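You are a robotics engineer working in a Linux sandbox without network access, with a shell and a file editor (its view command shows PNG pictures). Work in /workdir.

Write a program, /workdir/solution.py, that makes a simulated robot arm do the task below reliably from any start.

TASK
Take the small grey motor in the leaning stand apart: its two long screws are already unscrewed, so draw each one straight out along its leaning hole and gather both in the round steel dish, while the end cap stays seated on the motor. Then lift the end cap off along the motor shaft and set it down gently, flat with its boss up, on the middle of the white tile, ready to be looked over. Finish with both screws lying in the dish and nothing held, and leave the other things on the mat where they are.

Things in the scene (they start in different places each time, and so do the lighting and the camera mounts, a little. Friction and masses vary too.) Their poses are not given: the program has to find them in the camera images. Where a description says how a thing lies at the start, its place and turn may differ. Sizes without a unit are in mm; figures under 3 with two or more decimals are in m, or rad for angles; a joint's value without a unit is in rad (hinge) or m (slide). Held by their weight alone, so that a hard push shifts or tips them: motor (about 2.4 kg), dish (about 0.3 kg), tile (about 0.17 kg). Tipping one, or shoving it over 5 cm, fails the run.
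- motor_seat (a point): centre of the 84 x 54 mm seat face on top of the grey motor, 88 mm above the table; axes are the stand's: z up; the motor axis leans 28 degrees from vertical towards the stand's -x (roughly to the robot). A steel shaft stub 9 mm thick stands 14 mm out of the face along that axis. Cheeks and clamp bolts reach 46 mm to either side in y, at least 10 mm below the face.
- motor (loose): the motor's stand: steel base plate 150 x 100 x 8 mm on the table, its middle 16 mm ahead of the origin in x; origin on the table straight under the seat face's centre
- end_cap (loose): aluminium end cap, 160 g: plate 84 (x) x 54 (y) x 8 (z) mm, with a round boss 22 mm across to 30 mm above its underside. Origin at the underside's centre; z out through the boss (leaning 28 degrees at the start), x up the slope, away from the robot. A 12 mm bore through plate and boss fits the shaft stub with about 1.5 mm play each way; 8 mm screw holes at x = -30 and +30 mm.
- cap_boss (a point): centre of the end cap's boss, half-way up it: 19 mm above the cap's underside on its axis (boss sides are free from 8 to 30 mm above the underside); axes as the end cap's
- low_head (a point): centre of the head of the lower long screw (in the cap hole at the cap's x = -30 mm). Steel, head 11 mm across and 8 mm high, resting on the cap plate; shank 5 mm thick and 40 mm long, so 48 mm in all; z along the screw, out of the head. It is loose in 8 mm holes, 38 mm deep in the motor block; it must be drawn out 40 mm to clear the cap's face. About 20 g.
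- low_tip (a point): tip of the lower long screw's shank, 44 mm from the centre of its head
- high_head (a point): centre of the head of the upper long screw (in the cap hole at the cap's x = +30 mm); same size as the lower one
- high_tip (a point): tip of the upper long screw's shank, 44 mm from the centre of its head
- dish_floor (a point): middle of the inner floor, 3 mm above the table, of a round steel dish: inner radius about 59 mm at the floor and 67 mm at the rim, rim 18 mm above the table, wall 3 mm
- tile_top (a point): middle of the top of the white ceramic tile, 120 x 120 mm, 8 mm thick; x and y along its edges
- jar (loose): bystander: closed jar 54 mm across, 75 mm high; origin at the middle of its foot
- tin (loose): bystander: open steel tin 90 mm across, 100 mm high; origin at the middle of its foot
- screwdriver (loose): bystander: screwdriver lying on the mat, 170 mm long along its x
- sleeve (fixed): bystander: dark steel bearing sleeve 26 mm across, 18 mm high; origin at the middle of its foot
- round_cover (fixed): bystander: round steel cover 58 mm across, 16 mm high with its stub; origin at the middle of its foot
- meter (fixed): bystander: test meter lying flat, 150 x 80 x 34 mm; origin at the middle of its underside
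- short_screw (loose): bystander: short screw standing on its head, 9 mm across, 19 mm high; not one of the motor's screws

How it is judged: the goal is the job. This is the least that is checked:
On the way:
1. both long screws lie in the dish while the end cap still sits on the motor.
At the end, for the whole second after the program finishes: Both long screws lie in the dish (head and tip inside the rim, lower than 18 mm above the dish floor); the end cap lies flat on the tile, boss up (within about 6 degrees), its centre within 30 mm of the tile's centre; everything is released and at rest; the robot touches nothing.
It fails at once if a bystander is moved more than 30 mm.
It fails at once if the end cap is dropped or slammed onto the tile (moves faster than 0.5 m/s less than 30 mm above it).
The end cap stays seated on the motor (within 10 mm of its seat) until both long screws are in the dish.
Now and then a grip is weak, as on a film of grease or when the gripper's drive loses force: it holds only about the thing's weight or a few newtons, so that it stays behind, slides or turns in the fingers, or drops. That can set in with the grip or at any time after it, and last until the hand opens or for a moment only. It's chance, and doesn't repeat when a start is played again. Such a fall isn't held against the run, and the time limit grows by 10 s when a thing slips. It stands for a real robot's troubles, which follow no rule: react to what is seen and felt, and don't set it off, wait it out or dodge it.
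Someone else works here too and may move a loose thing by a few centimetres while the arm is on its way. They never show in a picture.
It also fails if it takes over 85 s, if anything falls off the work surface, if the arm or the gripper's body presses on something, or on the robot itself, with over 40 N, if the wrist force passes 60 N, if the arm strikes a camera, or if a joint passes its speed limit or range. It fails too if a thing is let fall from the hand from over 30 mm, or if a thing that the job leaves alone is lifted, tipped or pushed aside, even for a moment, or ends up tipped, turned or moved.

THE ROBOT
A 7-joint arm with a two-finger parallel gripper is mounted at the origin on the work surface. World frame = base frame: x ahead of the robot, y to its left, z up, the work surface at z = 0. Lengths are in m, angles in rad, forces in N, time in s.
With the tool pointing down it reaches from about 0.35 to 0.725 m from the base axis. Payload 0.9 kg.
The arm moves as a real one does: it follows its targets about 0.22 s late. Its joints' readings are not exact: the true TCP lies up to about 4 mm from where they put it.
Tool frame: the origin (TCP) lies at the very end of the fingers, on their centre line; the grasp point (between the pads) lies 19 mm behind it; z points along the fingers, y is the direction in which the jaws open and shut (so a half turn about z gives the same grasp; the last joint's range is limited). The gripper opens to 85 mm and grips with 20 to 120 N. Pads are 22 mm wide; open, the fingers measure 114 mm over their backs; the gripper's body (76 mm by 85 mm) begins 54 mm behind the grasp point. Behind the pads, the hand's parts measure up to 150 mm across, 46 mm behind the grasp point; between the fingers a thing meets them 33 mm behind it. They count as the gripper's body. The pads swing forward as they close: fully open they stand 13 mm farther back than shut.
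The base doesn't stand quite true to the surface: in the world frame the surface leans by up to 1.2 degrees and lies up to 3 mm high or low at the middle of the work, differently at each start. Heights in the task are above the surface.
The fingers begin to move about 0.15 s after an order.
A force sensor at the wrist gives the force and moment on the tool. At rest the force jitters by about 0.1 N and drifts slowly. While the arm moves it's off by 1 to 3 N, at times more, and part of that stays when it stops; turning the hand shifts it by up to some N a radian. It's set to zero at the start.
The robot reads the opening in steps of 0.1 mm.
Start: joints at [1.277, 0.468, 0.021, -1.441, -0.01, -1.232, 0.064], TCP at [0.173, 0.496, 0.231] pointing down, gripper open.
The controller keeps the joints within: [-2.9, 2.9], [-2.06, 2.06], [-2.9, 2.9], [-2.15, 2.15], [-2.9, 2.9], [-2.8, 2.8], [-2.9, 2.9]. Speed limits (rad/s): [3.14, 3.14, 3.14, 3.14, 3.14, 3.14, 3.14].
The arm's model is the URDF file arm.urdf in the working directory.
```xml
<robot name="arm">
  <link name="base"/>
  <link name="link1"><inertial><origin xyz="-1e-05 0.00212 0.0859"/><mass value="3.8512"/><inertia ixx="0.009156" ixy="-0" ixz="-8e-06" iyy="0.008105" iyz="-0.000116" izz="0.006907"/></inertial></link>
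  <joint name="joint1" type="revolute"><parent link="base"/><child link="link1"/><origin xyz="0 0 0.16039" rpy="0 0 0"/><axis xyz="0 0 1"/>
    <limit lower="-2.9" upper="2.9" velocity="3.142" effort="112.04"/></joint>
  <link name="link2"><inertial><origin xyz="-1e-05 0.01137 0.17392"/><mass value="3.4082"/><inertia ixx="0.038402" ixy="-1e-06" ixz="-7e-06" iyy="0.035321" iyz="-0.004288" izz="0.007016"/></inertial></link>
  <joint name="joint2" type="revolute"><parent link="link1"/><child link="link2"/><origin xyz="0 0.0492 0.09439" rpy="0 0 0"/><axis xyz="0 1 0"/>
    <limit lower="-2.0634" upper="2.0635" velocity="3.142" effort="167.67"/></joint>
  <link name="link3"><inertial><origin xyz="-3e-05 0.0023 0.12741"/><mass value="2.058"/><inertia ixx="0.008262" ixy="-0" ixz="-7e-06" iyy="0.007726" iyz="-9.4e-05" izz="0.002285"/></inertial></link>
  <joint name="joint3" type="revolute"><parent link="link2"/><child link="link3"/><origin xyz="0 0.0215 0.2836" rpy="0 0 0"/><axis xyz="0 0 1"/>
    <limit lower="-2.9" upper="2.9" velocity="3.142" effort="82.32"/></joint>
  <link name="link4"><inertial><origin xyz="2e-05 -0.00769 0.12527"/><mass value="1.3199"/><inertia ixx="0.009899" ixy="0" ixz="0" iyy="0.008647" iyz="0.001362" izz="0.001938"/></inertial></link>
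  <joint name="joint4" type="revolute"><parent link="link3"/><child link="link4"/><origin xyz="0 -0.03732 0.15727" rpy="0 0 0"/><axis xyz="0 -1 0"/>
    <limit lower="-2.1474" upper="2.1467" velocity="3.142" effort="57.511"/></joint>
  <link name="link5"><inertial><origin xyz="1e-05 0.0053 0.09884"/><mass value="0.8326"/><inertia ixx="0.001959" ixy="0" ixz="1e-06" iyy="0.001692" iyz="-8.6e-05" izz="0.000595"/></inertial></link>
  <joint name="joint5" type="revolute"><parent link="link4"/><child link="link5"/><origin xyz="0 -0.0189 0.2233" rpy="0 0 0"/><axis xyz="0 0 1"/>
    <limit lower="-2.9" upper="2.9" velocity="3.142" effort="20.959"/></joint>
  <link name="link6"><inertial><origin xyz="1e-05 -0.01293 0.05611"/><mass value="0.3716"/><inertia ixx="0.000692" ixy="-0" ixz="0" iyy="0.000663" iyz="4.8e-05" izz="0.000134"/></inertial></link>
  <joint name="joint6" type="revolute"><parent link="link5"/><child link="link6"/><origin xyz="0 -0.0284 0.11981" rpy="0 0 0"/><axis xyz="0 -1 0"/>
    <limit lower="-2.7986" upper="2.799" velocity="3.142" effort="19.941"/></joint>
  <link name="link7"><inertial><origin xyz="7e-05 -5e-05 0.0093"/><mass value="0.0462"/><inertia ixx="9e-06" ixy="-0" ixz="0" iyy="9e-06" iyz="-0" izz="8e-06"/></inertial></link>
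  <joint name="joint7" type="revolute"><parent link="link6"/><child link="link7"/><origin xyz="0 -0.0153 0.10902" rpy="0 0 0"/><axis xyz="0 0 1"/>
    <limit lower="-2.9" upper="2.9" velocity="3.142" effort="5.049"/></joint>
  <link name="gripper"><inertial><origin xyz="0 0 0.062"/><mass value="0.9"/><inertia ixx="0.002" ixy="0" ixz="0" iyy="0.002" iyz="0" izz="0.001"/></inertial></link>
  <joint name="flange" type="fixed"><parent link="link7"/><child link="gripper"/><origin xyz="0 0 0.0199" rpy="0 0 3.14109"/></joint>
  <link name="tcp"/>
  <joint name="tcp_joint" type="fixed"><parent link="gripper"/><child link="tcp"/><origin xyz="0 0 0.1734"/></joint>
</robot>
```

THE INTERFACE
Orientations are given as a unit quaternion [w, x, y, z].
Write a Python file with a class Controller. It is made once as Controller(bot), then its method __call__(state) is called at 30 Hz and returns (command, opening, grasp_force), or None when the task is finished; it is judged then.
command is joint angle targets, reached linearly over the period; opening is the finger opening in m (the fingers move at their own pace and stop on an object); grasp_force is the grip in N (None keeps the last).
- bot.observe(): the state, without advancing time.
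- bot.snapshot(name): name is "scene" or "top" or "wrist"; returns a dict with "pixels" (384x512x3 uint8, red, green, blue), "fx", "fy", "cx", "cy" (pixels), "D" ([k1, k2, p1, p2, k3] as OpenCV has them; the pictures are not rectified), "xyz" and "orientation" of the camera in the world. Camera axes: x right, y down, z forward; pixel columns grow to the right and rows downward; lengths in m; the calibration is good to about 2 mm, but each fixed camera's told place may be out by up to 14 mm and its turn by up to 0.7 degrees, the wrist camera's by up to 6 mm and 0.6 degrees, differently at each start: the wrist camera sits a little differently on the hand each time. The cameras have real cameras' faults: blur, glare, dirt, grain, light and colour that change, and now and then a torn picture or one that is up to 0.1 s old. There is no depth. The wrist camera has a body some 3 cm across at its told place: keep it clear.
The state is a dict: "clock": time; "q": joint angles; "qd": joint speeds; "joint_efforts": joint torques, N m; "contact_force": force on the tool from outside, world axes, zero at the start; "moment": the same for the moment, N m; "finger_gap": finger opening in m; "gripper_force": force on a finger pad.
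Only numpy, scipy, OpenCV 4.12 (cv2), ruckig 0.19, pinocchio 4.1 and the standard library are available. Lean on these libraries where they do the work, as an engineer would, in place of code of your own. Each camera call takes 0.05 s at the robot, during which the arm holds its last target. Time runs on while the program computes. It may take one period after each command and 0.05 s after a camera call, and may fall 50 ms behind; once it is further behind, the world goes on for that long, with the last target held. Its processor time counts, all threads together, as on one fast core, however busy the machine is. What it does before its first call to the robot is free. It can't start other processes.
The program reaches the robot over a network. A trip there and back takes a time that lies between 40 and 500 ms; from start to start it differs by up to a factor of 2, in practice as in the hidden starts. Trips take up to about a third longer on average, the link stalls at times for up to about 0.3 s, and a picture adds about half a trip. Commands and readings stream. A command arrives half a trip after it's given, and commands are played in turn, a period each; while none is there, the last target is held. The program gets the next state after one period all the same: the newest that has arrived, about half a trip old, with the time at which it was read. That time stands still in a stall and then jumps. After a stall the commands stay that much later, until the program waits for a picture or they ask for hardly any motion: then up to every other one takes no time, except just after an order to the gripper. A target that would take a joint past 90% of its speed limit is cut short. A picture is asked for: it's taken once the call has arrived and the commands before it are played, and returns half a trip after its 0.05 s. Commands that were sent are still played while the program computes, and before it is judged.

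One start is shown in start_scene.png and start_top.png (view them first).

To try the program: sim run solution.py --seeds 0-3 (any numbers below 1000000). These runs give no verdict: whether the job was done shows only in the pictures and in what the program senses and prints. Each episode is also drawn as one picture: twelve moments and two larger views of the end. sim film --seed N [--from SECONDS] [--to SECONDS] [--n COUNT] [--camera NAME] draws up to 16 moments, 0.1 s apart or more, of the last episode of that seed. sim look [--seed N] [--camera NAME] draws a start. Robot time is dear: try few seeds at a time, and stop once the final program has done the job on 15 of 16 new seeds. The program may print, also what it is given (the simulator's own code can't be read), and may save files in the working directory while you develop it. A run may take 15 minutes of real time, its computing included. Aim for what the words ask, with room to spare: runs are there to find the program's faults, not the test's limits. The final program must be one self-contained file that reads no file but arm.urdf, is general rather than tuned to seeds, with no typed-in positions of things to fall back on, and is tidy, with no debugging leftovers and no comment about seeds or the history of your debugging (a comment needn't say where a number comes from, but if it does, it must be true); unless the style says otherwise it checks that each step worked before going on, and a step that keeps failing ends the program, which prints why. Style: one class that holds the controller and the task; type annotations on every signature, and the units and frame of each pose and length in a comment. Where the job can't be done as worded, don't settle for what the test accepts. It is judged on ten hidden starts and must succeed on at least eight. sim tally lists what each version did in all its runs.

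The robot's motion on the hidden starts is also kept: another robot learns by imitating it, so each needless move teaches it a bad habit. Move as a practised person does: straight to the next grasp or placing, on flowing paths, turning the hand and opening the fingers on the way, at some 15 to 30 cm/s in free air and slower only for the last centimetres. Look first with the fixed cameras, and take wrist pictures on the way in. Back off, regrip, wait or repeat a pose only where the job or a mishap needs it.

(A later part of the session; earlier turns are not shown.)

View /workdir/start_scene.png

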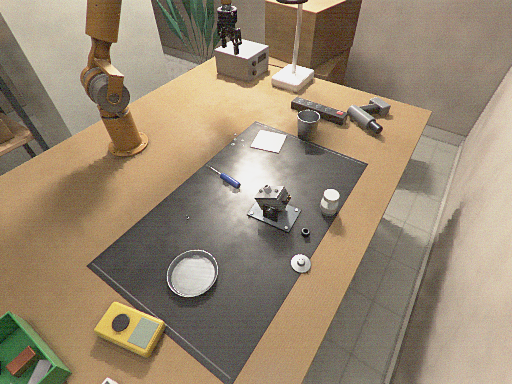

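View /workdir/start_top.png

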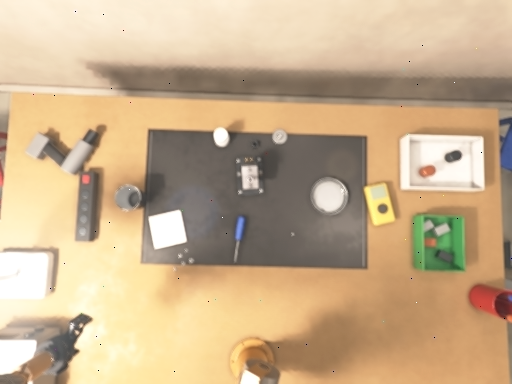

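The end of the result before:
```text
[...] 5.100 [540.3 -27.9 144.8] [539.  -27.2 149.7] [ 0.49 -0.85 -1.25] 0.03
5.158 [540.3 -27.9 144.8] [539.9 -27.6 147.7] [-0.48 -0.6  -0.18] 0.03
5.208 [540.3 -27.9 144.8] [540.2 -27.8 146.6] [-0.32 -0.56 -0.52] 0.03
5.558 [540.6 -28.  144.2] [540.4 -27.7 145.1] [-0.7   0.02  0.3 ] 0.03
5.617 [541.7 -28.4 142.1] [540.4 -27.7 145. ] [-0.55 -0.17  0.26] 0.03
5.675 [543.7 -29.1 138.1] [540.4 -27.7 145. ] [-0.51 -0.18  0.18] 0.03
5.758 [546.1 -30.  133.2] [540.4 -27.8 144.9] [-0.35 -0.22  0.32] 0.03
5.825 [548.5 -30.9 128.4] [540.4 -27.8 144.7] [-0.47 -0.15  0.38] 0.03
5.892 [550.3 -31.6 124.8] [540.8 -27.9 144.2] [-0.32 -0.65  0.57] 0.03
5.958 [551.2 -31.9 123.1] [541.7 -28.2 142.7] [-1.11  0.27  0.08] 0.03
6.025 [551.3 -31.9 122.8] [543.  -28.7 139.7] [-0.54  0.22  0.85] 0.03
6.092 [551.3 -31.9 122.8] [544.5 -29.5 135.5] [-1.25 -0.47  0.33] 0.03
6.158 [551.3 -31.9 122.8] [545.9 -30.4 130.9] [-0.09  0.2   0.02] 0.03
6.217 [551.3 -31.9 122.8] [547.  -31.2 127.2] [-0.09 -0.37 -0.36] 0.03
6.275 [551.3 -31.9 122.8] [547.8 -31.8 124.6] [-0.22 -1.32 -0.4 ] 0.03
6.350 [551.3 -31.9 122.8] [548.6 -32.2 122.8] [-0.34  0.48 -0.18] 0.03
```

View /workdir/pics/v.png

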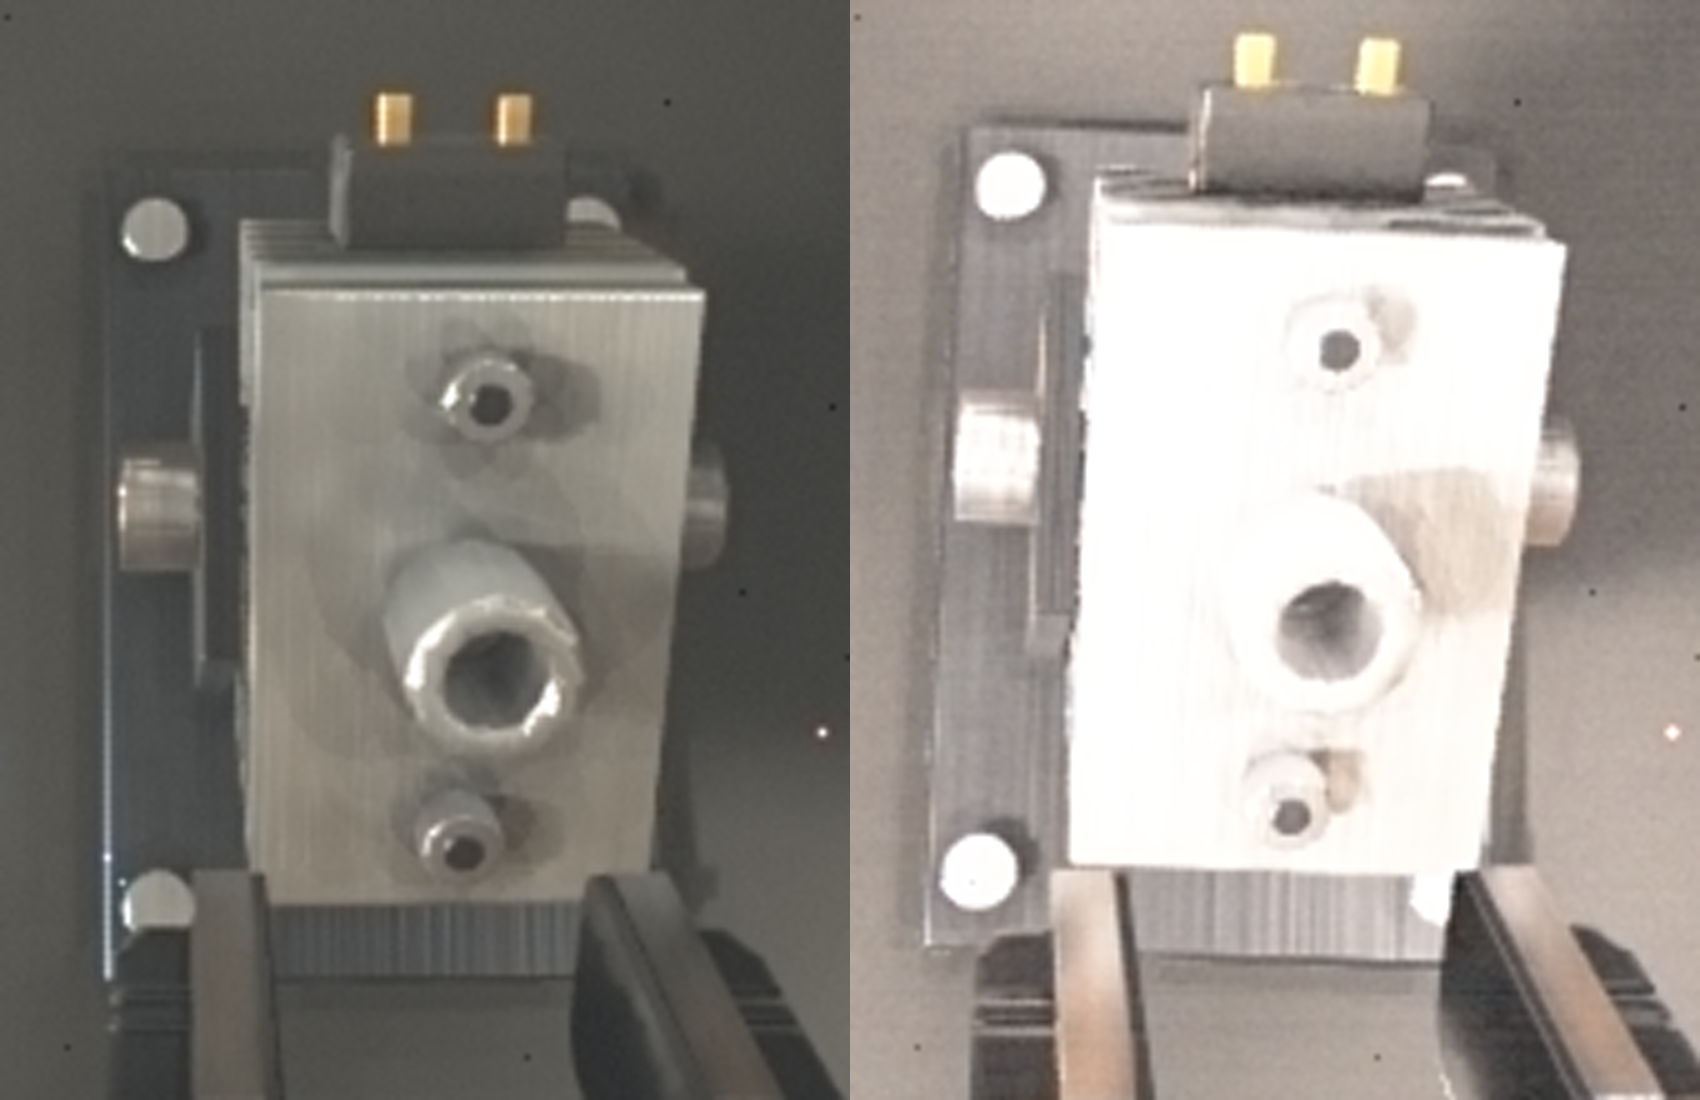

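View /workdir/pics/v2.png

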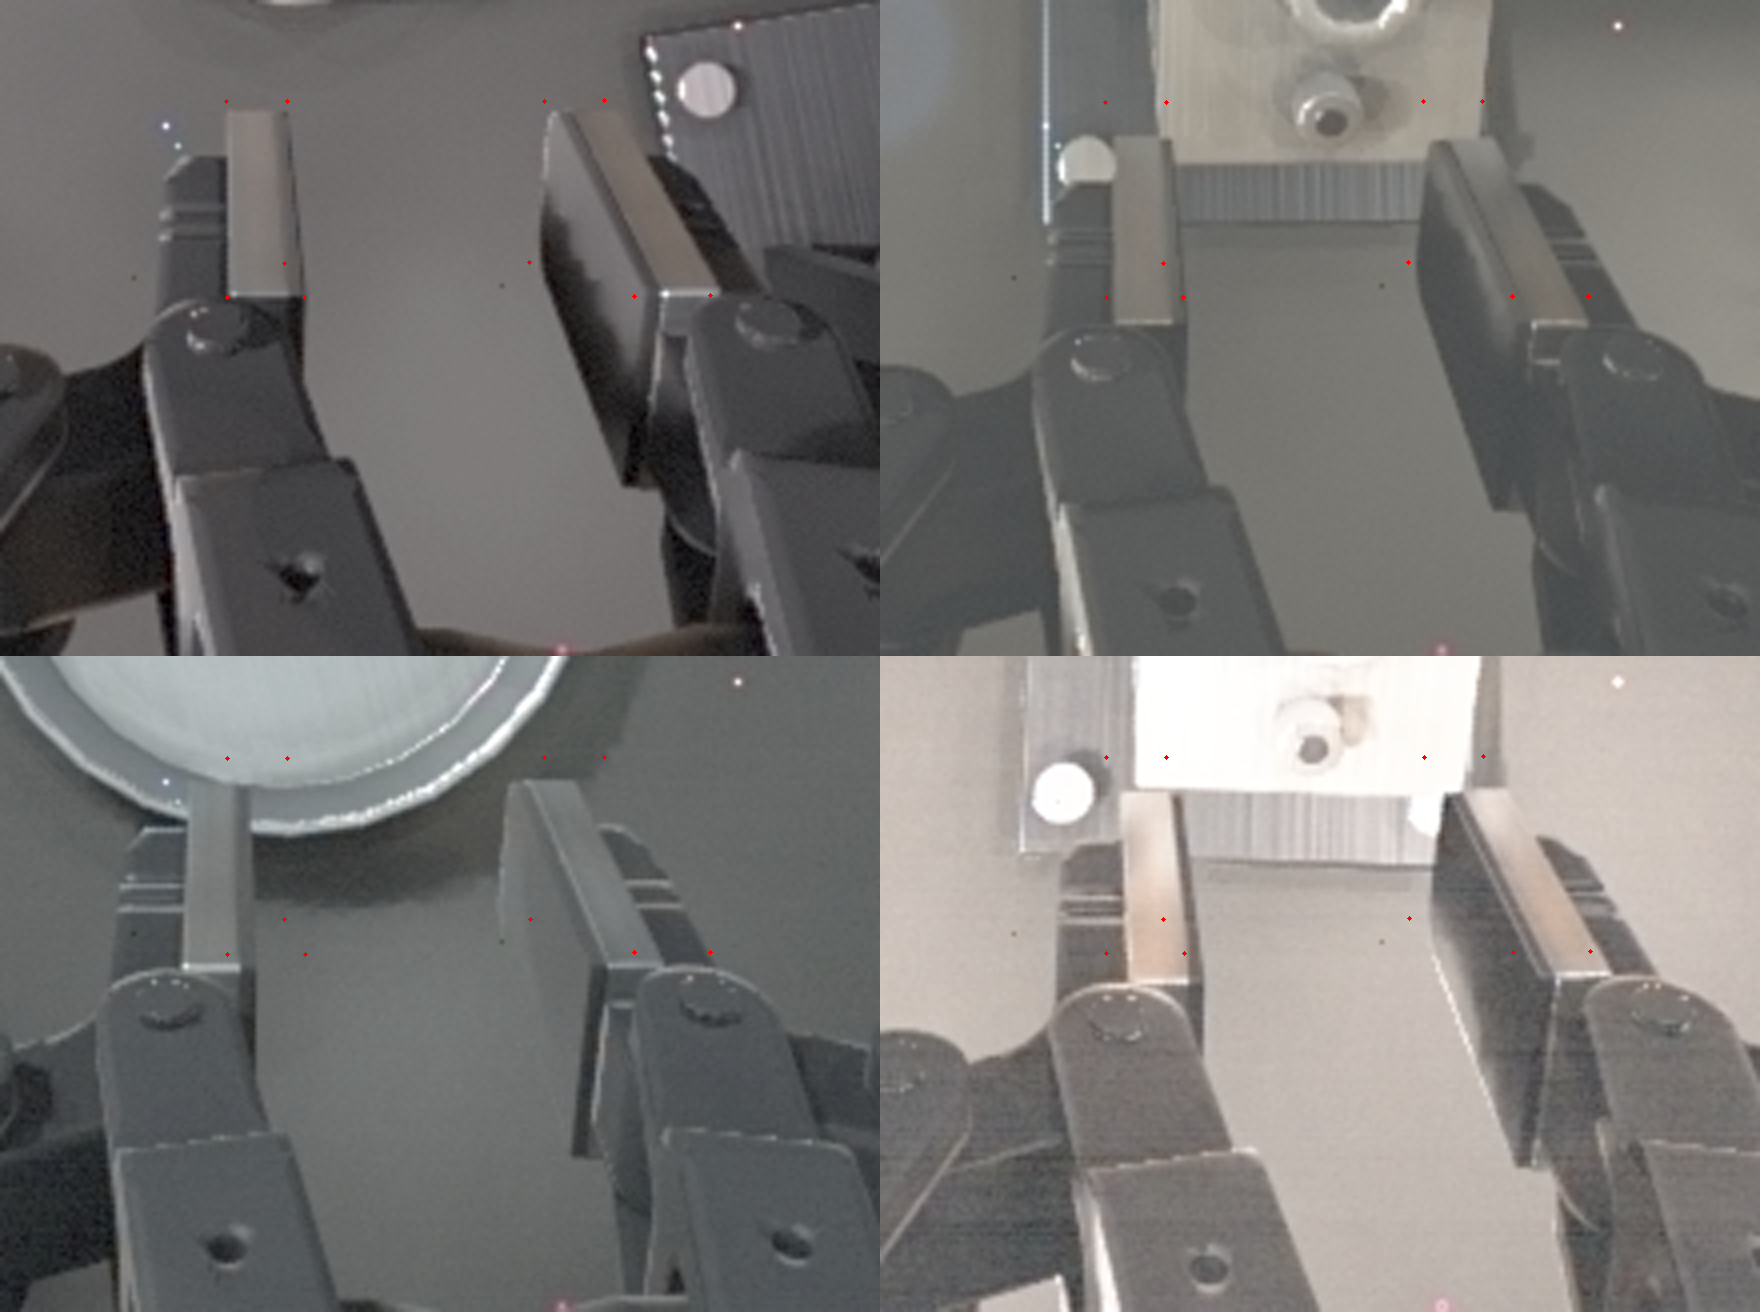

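```bash
cd /workdir; cat > dev/v5.py <<'E'
import pickle,glob,cv2,numpy as np,sys
r2=[]
for f in sorted(glob.glob('data/p2_*.pkl')):
    o=pickle.load(open(f,'rb'))
    s=[s for t,s,st,_ in o['snaps'] if t=='start'][0]
    p=s['pixels'][:,:,::-1]
    r2.append(cv2.resize(np.hstack([p[250:384,130:240],p[250:384,385:495]]),None,fx=4,fy=4,interpolation=cv2.INTER_CUBIC))
cv2.imwrite('pics/v2.png',np.vstack([np.hstack(r2[:2]),np.hstack(r2[2:])]))
E
python dev/v5.py;  for s in $(seq 4 51); do p=$(sim look --seed $s --camera scene | cut -d' ' -f2); mv $p looks/scene_$s.png;  p=$(sim look --seed $s --camera wrist | cut -d' ' -f2); mv $p looks/wrist_$s.png; done; python - <<'E'
import cv2,numpy as np
ims=[cv2.imread(f'/workdir/looks/wrist_{s}.png')[240:,140:] for s in range(4,52)]
cv2.imwrite('/workdir/pics/v.png',np.vstack([np.hstack(ims[i:i+5]) for i in range(0,45,5)]))
E
```

View /workdir/pics/v2.png

View /workdir/pics/v.png

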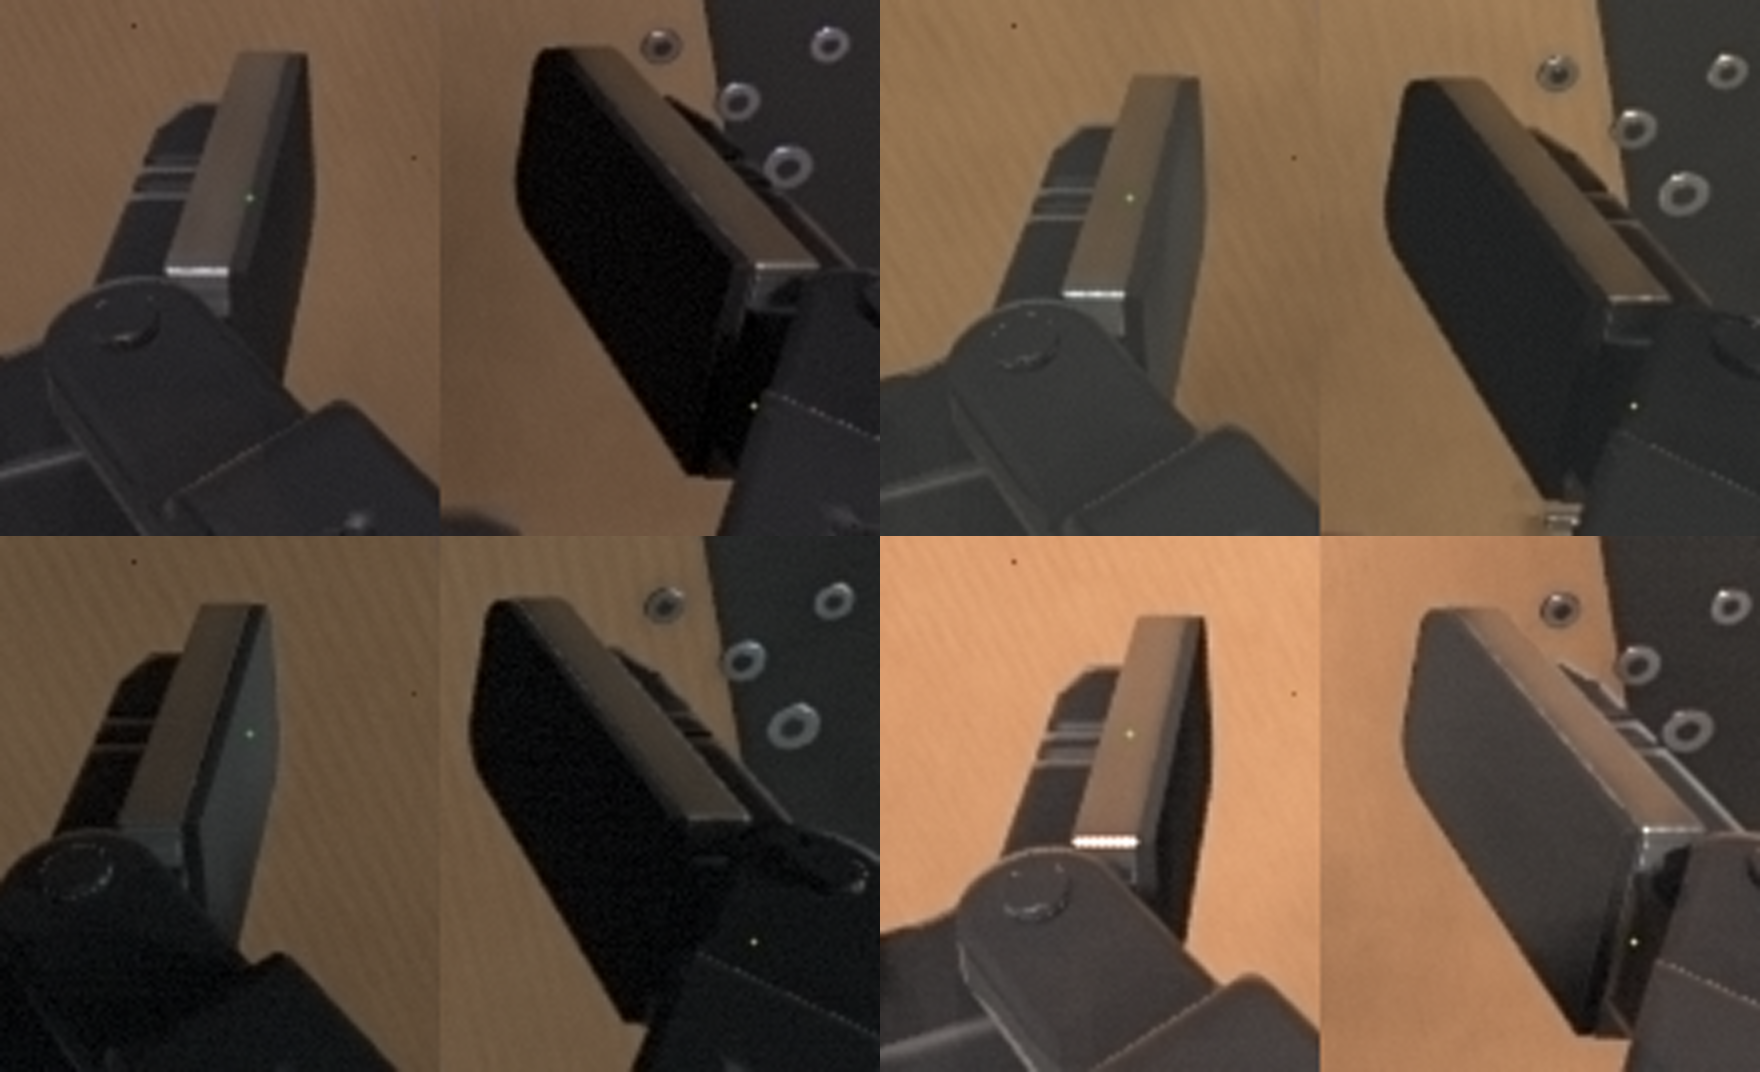

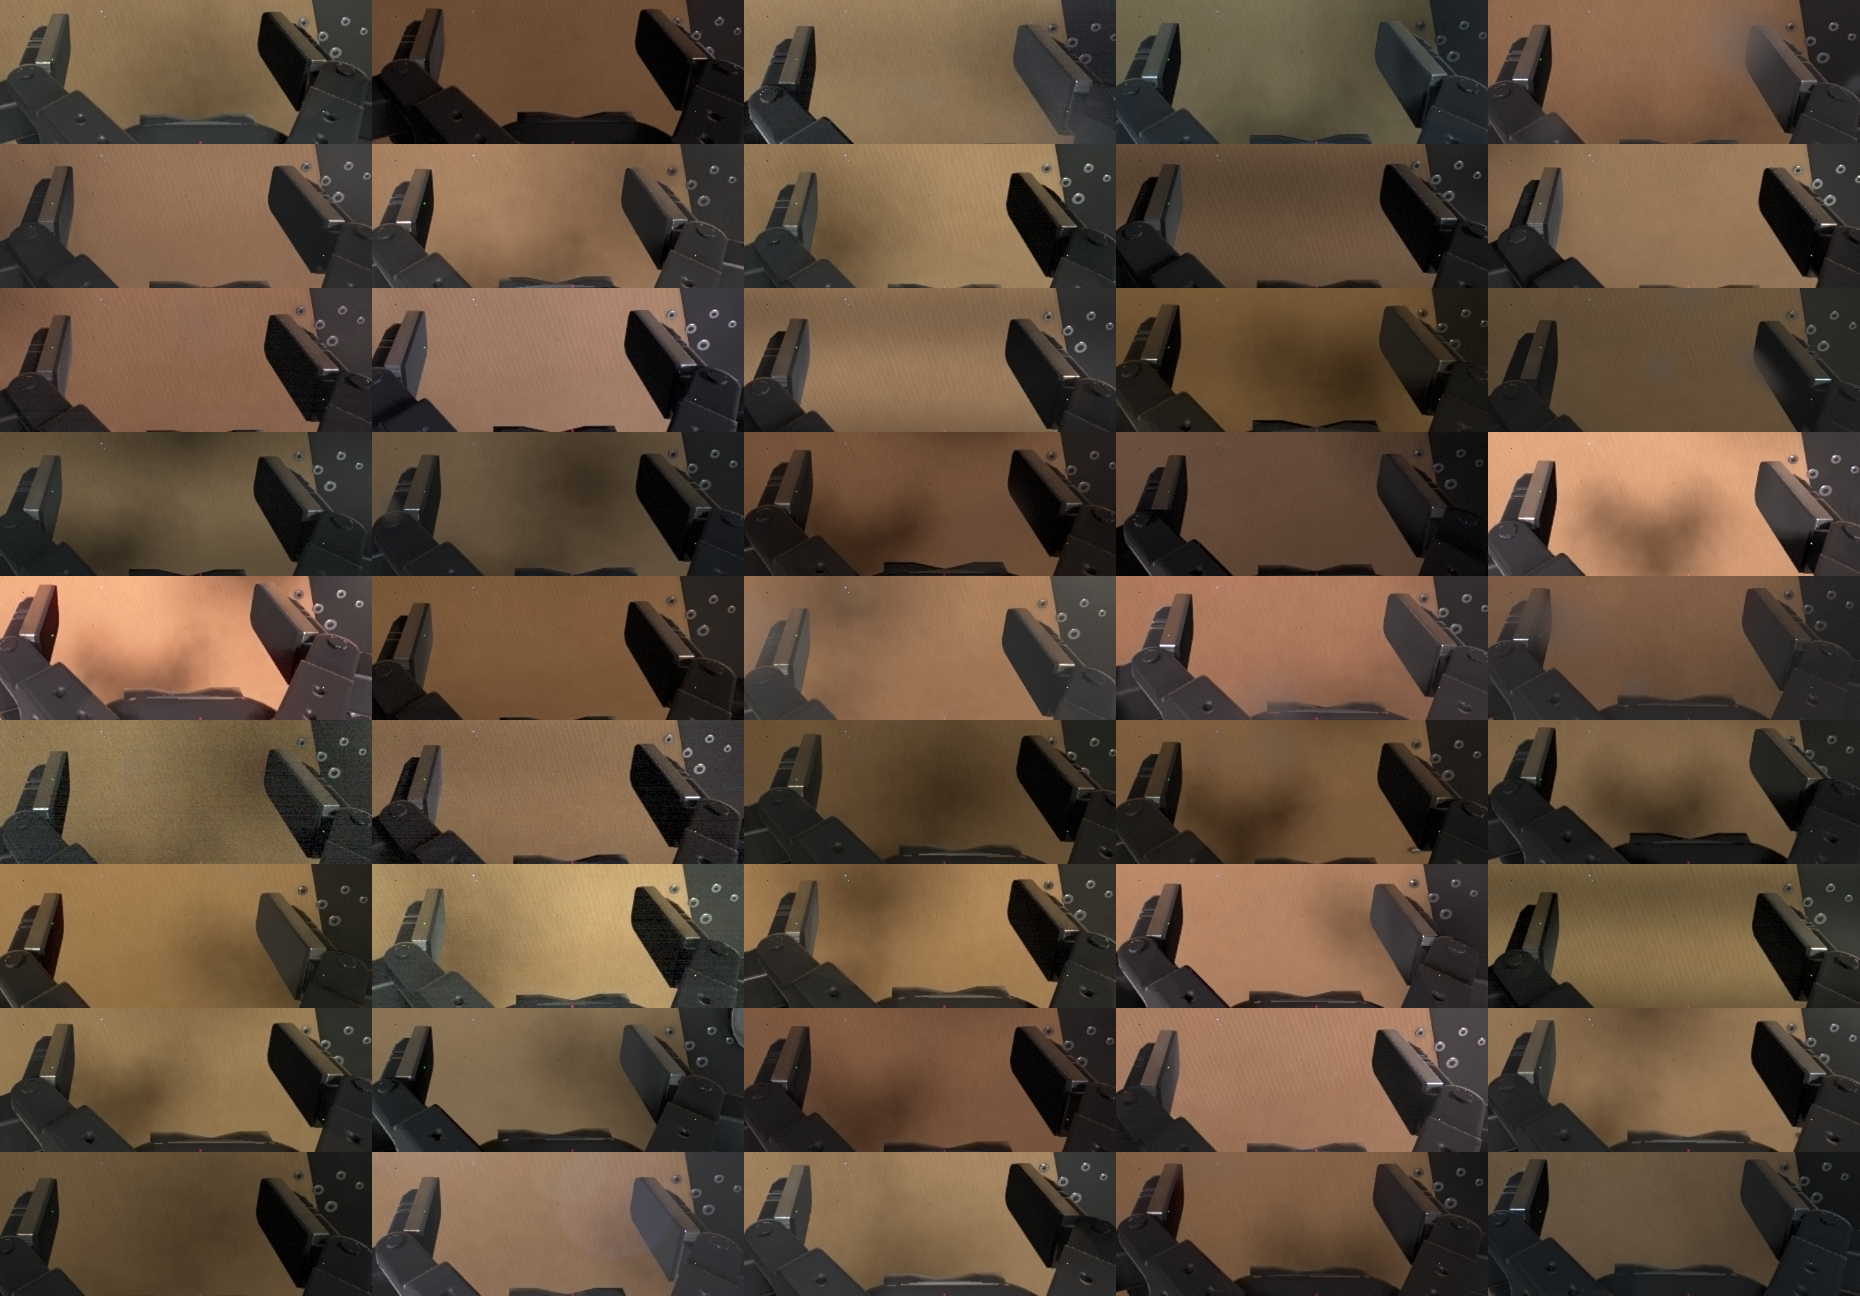

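```bash
cd /workdir; cat > dev/vis.py <<'E'
from collections.abc import Callable, Iterator, Sequence
from typing import Any
import cv2
import numpy as np
import pinocchio as pin
from scipy.optimize import least_squares
from scipy.spatial.transform import Rotation
cv2.setNumThreads(1)
LEAN=np.radians(28)
def frame(xyz=(0,0,0),rpy=(0,0,0)):
    return pin.SE3(pin.rpy.rpyToMatrix(*map(float,rpy)),np.array(xyz,float))
def stroke(corners,side,step=.003):
    corners=np.asarray(corners,float)
    pts=np.vstack([np.linspace(a,b,max(1,round(np.linalg.norm(b-a)/step)),endpoint=False) for a,b in zip(corners,corners[1:])]+[corners[-1:]])
    mid,along=(pts[1:]+pts[:-1])/2,np.diff(pts,axis=0)
    return np.c_[mid,along,np.full(len(mid),side)]
def ring(centre,radius,side,count):
    a=np.linspace(0,2*np.pi,count,endpoint=False);c,s,o=np.cos(a),np.sin(a),np.zeros(count)
    return np.c_[np.c_[c,s,o]*radius+centre,np.c_[-s,c,o]*.002,o+side]
def rectangle(centre,length,width,side,step):
    return stroke(np.array([[1,1,0],[-1,1,0],[-1,-1,0],[1,-1,0],[1,1,0]])*[length/2,width/2,0]+centre,side,step)
def placed(edges,pose):
    r=pose.rotation
    return np.hstack([edges[:,:3]@r.T+pose.translation,edges[:,3:6]@r.T,edges[:,6:]])
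def develop(shot):
    K=np.array([[shot['fx'],0,shot['cx']],[0,shot['fy'],shot['cy']],[0,0,1]])
    grey=shot['pixels'].astype(np.float32)@np.full(3,1/3,np.float32)
    maps=cv2.initUndistortRectifyMap(K,np.array(shot['D'],float),None,K,grey.shape[::-1],cv2.CV_32FC1)
    grey=cv2.remap(grey,*maps,cv2.INTER_CUBIC,borderMode=cv2.BORDER_REPLICATE)
    soft=cv2.GaussianBlur(grey,(0,0),.7)
    slope=np.dstack([cv2.Scharr(soft,-1,1,0,scale=1/32),cv2.Scharr(soft,-1,0,1,scale=1/32)])
    size=cv2.magnitude(slope[...,0],slope[...,1])
    floor=max(1.5,3*float(np.median(size[::4,::4])))
    ux,uy=(slope[...,i]/np.sqrt(size*size+floor**2) for i in (0,1))
    votes=np.dstack([ux,uy,ux*ux-uy*uy,2*ux*uy])
    pose=pin.SE3(Rotation.from_quat(shot['orientation'],scalar_first=True).as_matrix(),np.array(shot['xyz'],float))
    return dict(grey=grey,slope=slope,floor=floor,votes=votes,pose=pose,K=K,boxes=[])
def project(view,points):
    cam=(points-view['pose'].translation)@(view['pose'].rotation@view['K'].T)
    return cam[...,:2]/cam[...,2:]
def trace(view,edges):
    uv=project(view,edges[:,:3]);d=project(view,edges[:,:3]+edges[:,3:6])-uv
    return uv,d[:,::-1]*[1,-1]/(np.hypot(*d.T)[:,None]+1e-9)
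def hidden(view,points,boxes):
    out=np.zeros(len(points),bool)
    for pose,half in boxes:
        eye=pose.actInv(view['pose'].translation);ray=(points-view['pose'].translation)@pose.rotation+1e-12
        a,b=(-half-eye)/ray,(half-eye)/ray
        out|=np.minimum(a,b).max(1)<np.minimum(np.maximum(a,b).min(1),.995)
    return out
def search(view,guesses,reach,stride=2):
    """guesses: list of edge arrays. returns score, index, pixel shift"""
    n=int(reach/stride);pad=n*stride+1
    votes=cv2.GaussianBlur(view['votes'],(0,0),.6*stride) if stride>1 else view['votes']
    votes=cv2.copyMakeBorder(votes,pad,pad,pad,pad,cv2.BORDER_CONSTANT)
    win=np.lib.stride_tricks.sliding_window_view(votes,(2*n*stride+1,)*2,(0,1))[...,::stride,::stride]
    best=(-1.,0,np.zeros(2))
    for i,edges in enumerate(guesses):
        uv,nrm=trace(view,edges);side=edges[:,6:]
        coef=np.c_[nrm*side,np.c_[nrm[:,0]**2-nrm[:,1]**2,2*nrm.prod(1)]*(side==0)].astype(np.float32)
        ok=((uv>=0)&(uv<view['grey'].shape[::-1])).all(1)
        u,v=np.rint(uv[ok]).astype(int).T+1
        score=np.tensordot(coef[ok],win[v,u],2)/len(edges)
        if score.max()>best[0]:
            best=(float(score.max()),i,(np.array(np.unravel_index(score.argmax(),score.shape))[::-1]-n)*stride)
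    return best
def on_plane(view,uv,z):
    ray=view['pose'].rotation@np.linalg.solve(view['K'],np.r_[uv,1.]);eye=view['pose'].translation
    return eye+ray*(z-eye[2])/ray[2]
def snap(view,edges,reach):
    uv,nrm=trace(view,edges);steps=np.arange(-reach-.5,reach+.75,.5)
    at=(uv[:,None]+steps[:,None]*nrm[:,None]).astype(np.float32)
    g=cv2.remap(view['slope'],at,None,cv2.INTER_CUBIC)
    across=np.einsum('ijk,ik->ij',g,nrm);side=edges[:,6:]
    across=np.where(side==0,abs(across),across*side)
    lo,mid,hi=across[:,:-2],across[:,1:-1],across[:,2:]
    peak=(mid>lo)&(mid>=hi)&(mid>.8*np.linalg.norm(g[:,1:-1],axis=2))
    merit=peak*np.sqrt(np.maximum(mid,0))*np.exp(-.5*(steps[1:-1]/reach)**2)
    k=(np.arange(len(uv)),merit.argmax(1))
    off=steps[1:-1][k[1]]+.25*(lo[k]-hi[k])/np.minimum(lo[k]-2*mid[k]+hi[k],-1e-6)
    w=peak[k]*mid[k]/np.hypot(mid[k],view['floor'])
    return uv+np.clip(off,-reach-1,reach+1)[:,None]*nrm,nrm,np.maximum(w,0)
def fit(view,model,x,sigma,boxes=(),reaches=(4,2.5,1.5)):
    x=np.array(x,float);sigma=np.array(sigma,float);x0=x.copy()
    e=model(x);uv=project(view,e[:,:3])
    seen=~hidden(view,e[:,:3],list(boxes)+view['boxes'])&((uv>3)&(uv<np.array(view['grey'].shape[::-1])-4)).all(1)
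    for reach in reaches:
        at,nrm,w=snap(view,model(x)[seen],reach)
        def miss(x): return ((project(view,model(x)[seen,:3])-at)*nrm).sum(1)
        def res(x):
            r=miss(x);s=reach/3
            return np.r_[w*r/(1+(r/s)**2)**.25/.8,(x-x0)/sigma]
        x=least_squares(res,x,x_scale=sigma,method='lm',xtol=1e-3,ftol=1e-3).x
    r=miss(x)
    view['dbg']=(seen,at,r,w)
    return x,float(np.mean(w*(abs(r)<1)))
def moved(pose,x):
    return pin.SE3(pin.exp3(np.asarray(x[3:6],float))@pose.rotation,pose.translation+x[:3])
def pad_reach(gap):
    return np.sqrt(.0575**2-(gap/2-.0057)**2)-.0572
def draw(view,edges,box,z=4,dbg=False):
    x0,y0,x1,y1=box
    g=view['grey'][y0:y1,x0:x1];g=np.clip(g/max(np.percentile(g,99.5),1),0,1)**.8*255
    im=cv2.cvtColor(cv2.resize(g,None,fx=z,fy=z,interpolation=cv2.INTER_CUBIC).clip(0,255).astype(np.uint8),cv2.COLOR_GRAY2BGR)
    for u in project(view,edges[:,:3]):
        cv2.circle(im,tuple(np.clip((u-[x0,y0]+.5)*z*16-8,-1e6,1e6).astype(int)),16 if z>2 else 8,(0,0,255),-1,cv2.LINE_AA,4)
    return im
E
cat > dev/t_pad.py <<'E'
import sys,pickle,glob,time;sys.path.insert(0,'dev')
from vis import *
np.set_printoptions(precision=2,suppress=True,linewidth=200)
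m=pin.buildModelFromUrdf('arm.urdf');d=m.createData()
def fk(q):
    pin.framesForwardKinematics(m,d,q);return d.oMf[m.getFrameId('tcp')].copy()
def pads(gap):
    g,z=gap/2,pad_reach(gap);out=[]
    for s in(1,-1):
        for a,b in [((.011,g+.0075,-.008),(.011,g+.0075,-.001)),((.011,g+.007,0),(.011,g+.002,0)),((.007,g,0),(-.007,g,0)),((-.011,g,-.004),(-.011,g,-.03))]:
            out.append(stroke(np.array([a,b])*[1,s,1]+[0,0,z],-s,.001 if abs(a[2]-b[2])<.01 else .002))
    return np.vstack(out),np.concatenate([[i]*len(o) for i,o in enumerate(out)])
o=pickle.load(open('data/p2_0.5101.pkl','rb'));_,s0,st,_=o['snaps'][2];T=fk(st['q'])
ims=[];X=[];Rs=[]
for k in range(4,52):
    t=time.process_time()
    v=develop(dict(s0,pixels=cv2.imread(f'looks/wrist_{k}.png')[:,:,::-1]));v['pose']=T.actInv(v['pose']);C=v['pose']
    e,ids=pads(st['finger_gap'])
    g=[np.array([0,0,z]) for z in np.arange(-.008,.0081,.002)]
    sc,i,sh=search(v,[placed(e,C*frame(x)*C.inverse()) for x in g],24)
    x0=np.r_[sh/345*.14,g[i][2],0,0,0]
    model=lambda x:placed(e,C*moved(pin.SE3.Identity(),x)*C.inverse())
    x,q=fit(v,model,x0,[.01]*3+[.004]*3)
    seen,at,r,w=v['dbg'];rr=[np.median(r[ids[seen]==i]) for i in range(8)];Rs.append(rr)
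    print(k,round(sc,2),round(q,2),x[:3]*1e3,np.degrees(x[3:]),np.array(rr),round(time.process_time()-t,3));X.append(x)
    ims.append(np.hstack([draw(v,model(x),b) for b in[(160,245,230,384),(385,245,480,384)]]))
print(np.mean(X,0)*1e3,np.std(X,0)*1e3,np.mean(Rs,0),np.std(Rs,0))
cv2.imwrite('pics/v.png',np.vstack([np.hstack(ims[i:i+3]) for i in (0,3)]))
E
python dev/t_pad.py
```

View /workdir/pics/v.png

```text
4 0.69 0.7 [-0.44 -2.55  3.33] [-0.02 -0.03 -0.25] [ 1.22 -0.02  0.15 -3.7   0.65  0.52 -0.04  0.78] 0.032
5 0.7 0.59 [ 1.19 -5.34  0.34] [-0.1  -0.13 -0.27] [-0.41 -2.8   0.07 -1.35  0.85  0.13  0.1   1.19] 0.026
6 0.63 0.69 [ 1.53 -0.97 -5.39] [-0.   -0.1  -0.17] [-1.99  0.23  0.02 -0.05  2.7  -0.43  0.11 -0.13] 0.023
7 0.56 0.62 [-3.52  2.09  5.07] [-0.01  0.07 -0.05] [ 0.07  0.33  2.06  1.64 -0.12  0.42 -0.21  0.22] 0.022
8 0.67 0.66 [-2.42  1.08 -1.91] [-0.05 -0.12 -0.36] [ 2.34  1.56  0.14 -0.25  0.72  0.47 -0.01  1.68] 0.022
9 0.67 0.61 [ 2.11 -0.28 -2.53] [-0.1  -0.15 -0.41] [-0.26 -2.79  0.12 -1.27  0.87  0.46 -0.02  1.29] 0.023
10 0.7 0.73 [-4.48  2.6   3.35] [-0.03  0.02 -0.14] [ 0.89  0.05  0.05  1.11  0.52  0.32 -0.09  0.86] 0.026
11 0.7 0.64 [1.62 3.46 1.91] [-0.09 -0.16 -0.31] [-0.43 -2.89  0.08 -1.14  0.43  0.22  0.05  1.45] 0.023
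12 0.6 0.51 [-0.82 -1.47 -5.07] [-0.09 -0.17 -0.44] [-0.86 -2.54  0.11 -1.64  0.99  0.25  0.17  1.25] 0.023
13 0.75 0.63 [ 2.8   0.22 -3.61] [-0.1  -0.14 -0.33] [-0.37 -2.85  0.08 -1.2   0.6   0.18 -0.    1.62] 0.025
14 0.7 0.52 [ 1.06  2.26 -1.22] [-0.08 -0.15 -0.34] [ 0.21 -1.36  0.22 -1.99  1.05  0.39  0.04  1.24] 0.023
15 0.74 0.61 [-6.02  0.08 -4.5 ] [-0.02  0.02 -0.08] [ 1.02 -0.11  0.12  1.07  0.22  0.31 -0.09  1.24] 0.025
16 0.77 0.59 [-1.18  3.36 -3.32] [-0.1  -0.16 -0.31] [-0.21 -2.    0.12 -1.43  0.58  0.18  0.08  1.59] 0.023
17 0.76 0.75 [-1.18 -3.   -5.57] [-0.09 -0.16 -0.28] [-0.53  2.01  0.04 -0.67  0.6   0.08  0.03  1.78] 0.023
18 0.74 0.6 [ 0.53  3.82 -3.84] [-0.1  -0.11 -0.25] [-0.26  2.15  0.09 -1.24  0.87  0.29 -0.06  1.23] 0.021
19 0.73 0.62 [-3.4   0.89 -0.3 ] [-0.1  -0.09 -0.2 ] [-0.41  1.36  0.06 -1.2   0.54  0.17 -0.08  1.33] 0.023
20 0.72 0.7 [-0.35  0.32 -2.95] [-0.02 -0.   -0.19] [ 1.37 -0.15  0.14 -2.93  0.68  0.38 -0.06  0.86] 0.024
21 0.75 0.65 [-0.01 -2.07 -3.12] [-0.1  -0.16 -0.42] [-0.2  -2.79  0.11 -1.15  0.5   0.33  0.    1.56] 0.022
22 0.67 0.59 [0.52 0.77 1.2 ] [-0.09 -0.16 -0.42] [ 0.15 -1.54  0.29 -1.63  0.99  0.88 -0.02  1.06] 0.022
23 0.77 0.6 [ 0.19  2.   -5.43] [-0.11 -0.1  -0.3 ] [-0.28  1.37  0.11 -1.32  0.91  0.24 -0.04  1.48] 0.025
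24 0.61 0.65 [-4.85 -7.   -0.38] [-0.03 -0.13 -0.28] [ 1.18 -0.28  0.06 -0.08  2.38  4.59  0.15 -0.03] 0.026
25 0.75 0.71 [-4.36  2.54 -0.39] [-0.02 -0.02 -0.22] [ 1.25  0.01  0.1  -3.59  0.63  0.64 -0.05  0.84] 0.023
26 0.7 0.58 [-1.56  4.29 -0.85] [-0.1  -0.12 -0.28] [-0.23  1.44  0.08 -1.34  0.63  0.59 -0.08  1.14] 0.023
27 0.7 0.64 [ 3.27 -1.51  0.76] [-0.1  -0.16 -0.44] [-0.23  1.45  0.11 -1.18  0.95  0.41  0.02  1.35] 0.022
28 0.69 0.64 [-2.82 -3.81  0.68] [-0.1  -0.12 -0.29] [-0.04 -1.64  0.21 -1.07  0.41  0.28 -0.02  1.42] 0.022
29 0.55 0.63 [-0.19  4.12 -2.04] [-0.03  0.06 -0.06] [ 2.43  1.59  0.02  0.98  0.69  0.27 -0.08  0.58] 0.024
30 0.64 0.61 [-0.5   2.28  2.15] [-0.04 -0.09 -0.24] [ 0.84 -0.33  0.16 -0.93  1.51  0.28 -0.04  0.84] 0.024
31 0.67 0.7 [ 3.99 -3.53 -2.77] [-0.08 -0.1  -0.28] [-0.97  1.46  0.07 -0.41  0.93  0.2   0.04  1.46] 0.023
32 0.72 0.59 [-1.11 -0.38 -3.37] [-0.1  -0.12 -0.26] [-0.29 -2.82  0.09 -1.33  0.91  0.2  -0.04  1.28] 0.023
33 0.68 0.55 [-0.23 -6.08 -1.22] [-0.1  -0.12 -0.27] [-0.41  0.3   0.08 -1.18  0.99  0.14  0.    1.33] 0.021
34 0.75 0.65 [-2.62  3.06 -0.91] [-0.1  -0.15 -0.4 ] [-0.18 -2.93  0.12 -1.08  0.58  0.36 -0.    1.56] 0.021
35 0.56 0.58 [1.16 1.98 4.08] [-0.08 -0.26 -0.62] [ 0.12 -1.38  0.37 -1.7   0.64  0.76  0.25  1.32] 0.023
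36 0.63 0.58 [ 1.92 -2.23  1.72] [-0.09 -0.14 -0.39] [-0.15  2.14  0.14 -1.39  1.13  1.26 -0.01  0.78] 0.024
37 0.76 0.6 [-1.82 -0.06  3.07] [-0.09 -0.13 -0.34] [-0.24 -2.84  0.1  -1.34  0.75  0.3   0.    1.46] 0.021
38 0.69 0.57 [ 0.76  2.64 -1.79] [-0.1  -0.11 -0.27] [-0.58 -2.93  0.08 -1.42  0.85  0.22  0.02  1.24] 0.024
39 0.65 0.59 [ 2.27 -2.91 -1.56] [-0.1  -0.16 -0.49] [-0.13 -2.85  0.13 -1.6   1.02  0.92  0.01  1.  ] 0.024
40 0.71 0.54 [-4.39 -1.36  3.68] [-0.09 -0.13 -0.37] [-0.09 -2.08  0.19 -1.53  1.44  1.86 -0.01  0.63] 0.025
41 0.7 0.6 [-0.36 -2.54 -6.26] [-0.11 -0.13 -0.34] [-0.24  2.16  0.09 -1.47  0.57  0.2   0.01  1.59] 0.024
42 0.71 0.76 [-2.97  0.45 -1.06] [-0.04 -0.01 -0.13] [ 0.8  -0.18  0.18 -0.25  0.53  0.29 -0.11  0.91] 0.025
43 0.75 0.66 [-0.39 -4.45 -3.18] [-0.11 -0.1  -0.26] [-0.37 -2.85  0.08 -1.07  0.56  0.17 -0.    1.53] 0.023
44 0.74 0.6 [-4.05  1.04 -4.81] [-0.1  -0.16 -0.37] [-0.09 -1.91  0.17 -1.55  0.4   0.33 -0.03  1.62] 0.022
45 0.75 0.6 [-0.64  1.9   1.37] [-0.09 -0.13 -0.35] [-0.17  1.55  0.1  -1.22  0.68  0.29 -0.01  1.55] 0.021
46 0.69 0.64 [-0.74 -4.55 -2.08] [-0.1  -0.14 -0.39] [-0.01 -1.77  0.21 -1.66  0.99  1.78 -0.01  0.55] 0.025
47 0.71 0.66 [-1.05 -3.81  1.88] [-0.1  -0.14 -0.31] [-0.15 -2.69  0.12 -1.08  0.46  0.13  0.03  1.69] 0.021
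48 0.72 0.61 [-4.03 -6.07 -0.21] [-0.11 -0.1  -0.3 ] [-0.12  1.63  0.16 -1.33  0.65  0.29 -0.05  1.31] 0.022
49 0.65 0.62 [ 1.92 -3.04 -2.33] [-0.1  -0.19 -0.49] [ 0.03 -1.78  0.21 -1.8   0.88  0.79  0.01  1.08] 0.022
50 0.61 0.5 [ 2.32 -0.68 -1.31] [-0.09 -0.15 -0.35] [-0.52 -2.96  0.09 -1.19  1.04  0.28  0.    1.06] 0.022
51 0.7 0.66 [-2.14 -3.35  3.53] [-0.1  -0.18 -0.44] [ 0.08 -1.62  0.25 -1.43  0.92  0.56 -0.04  0.99] 0.022
[-0.74 -0.54 -0.98 -1.38 -1.96 -5.36] [2.34 2.96 2.87 0.57 1.13 1.96] [ 0.05 -0.73  0.17 -1.14  0.82  0.5  -0.    1.16] [0.78 1.79 0.28 0.98 0.46 0.71 0.07 0.43]
```

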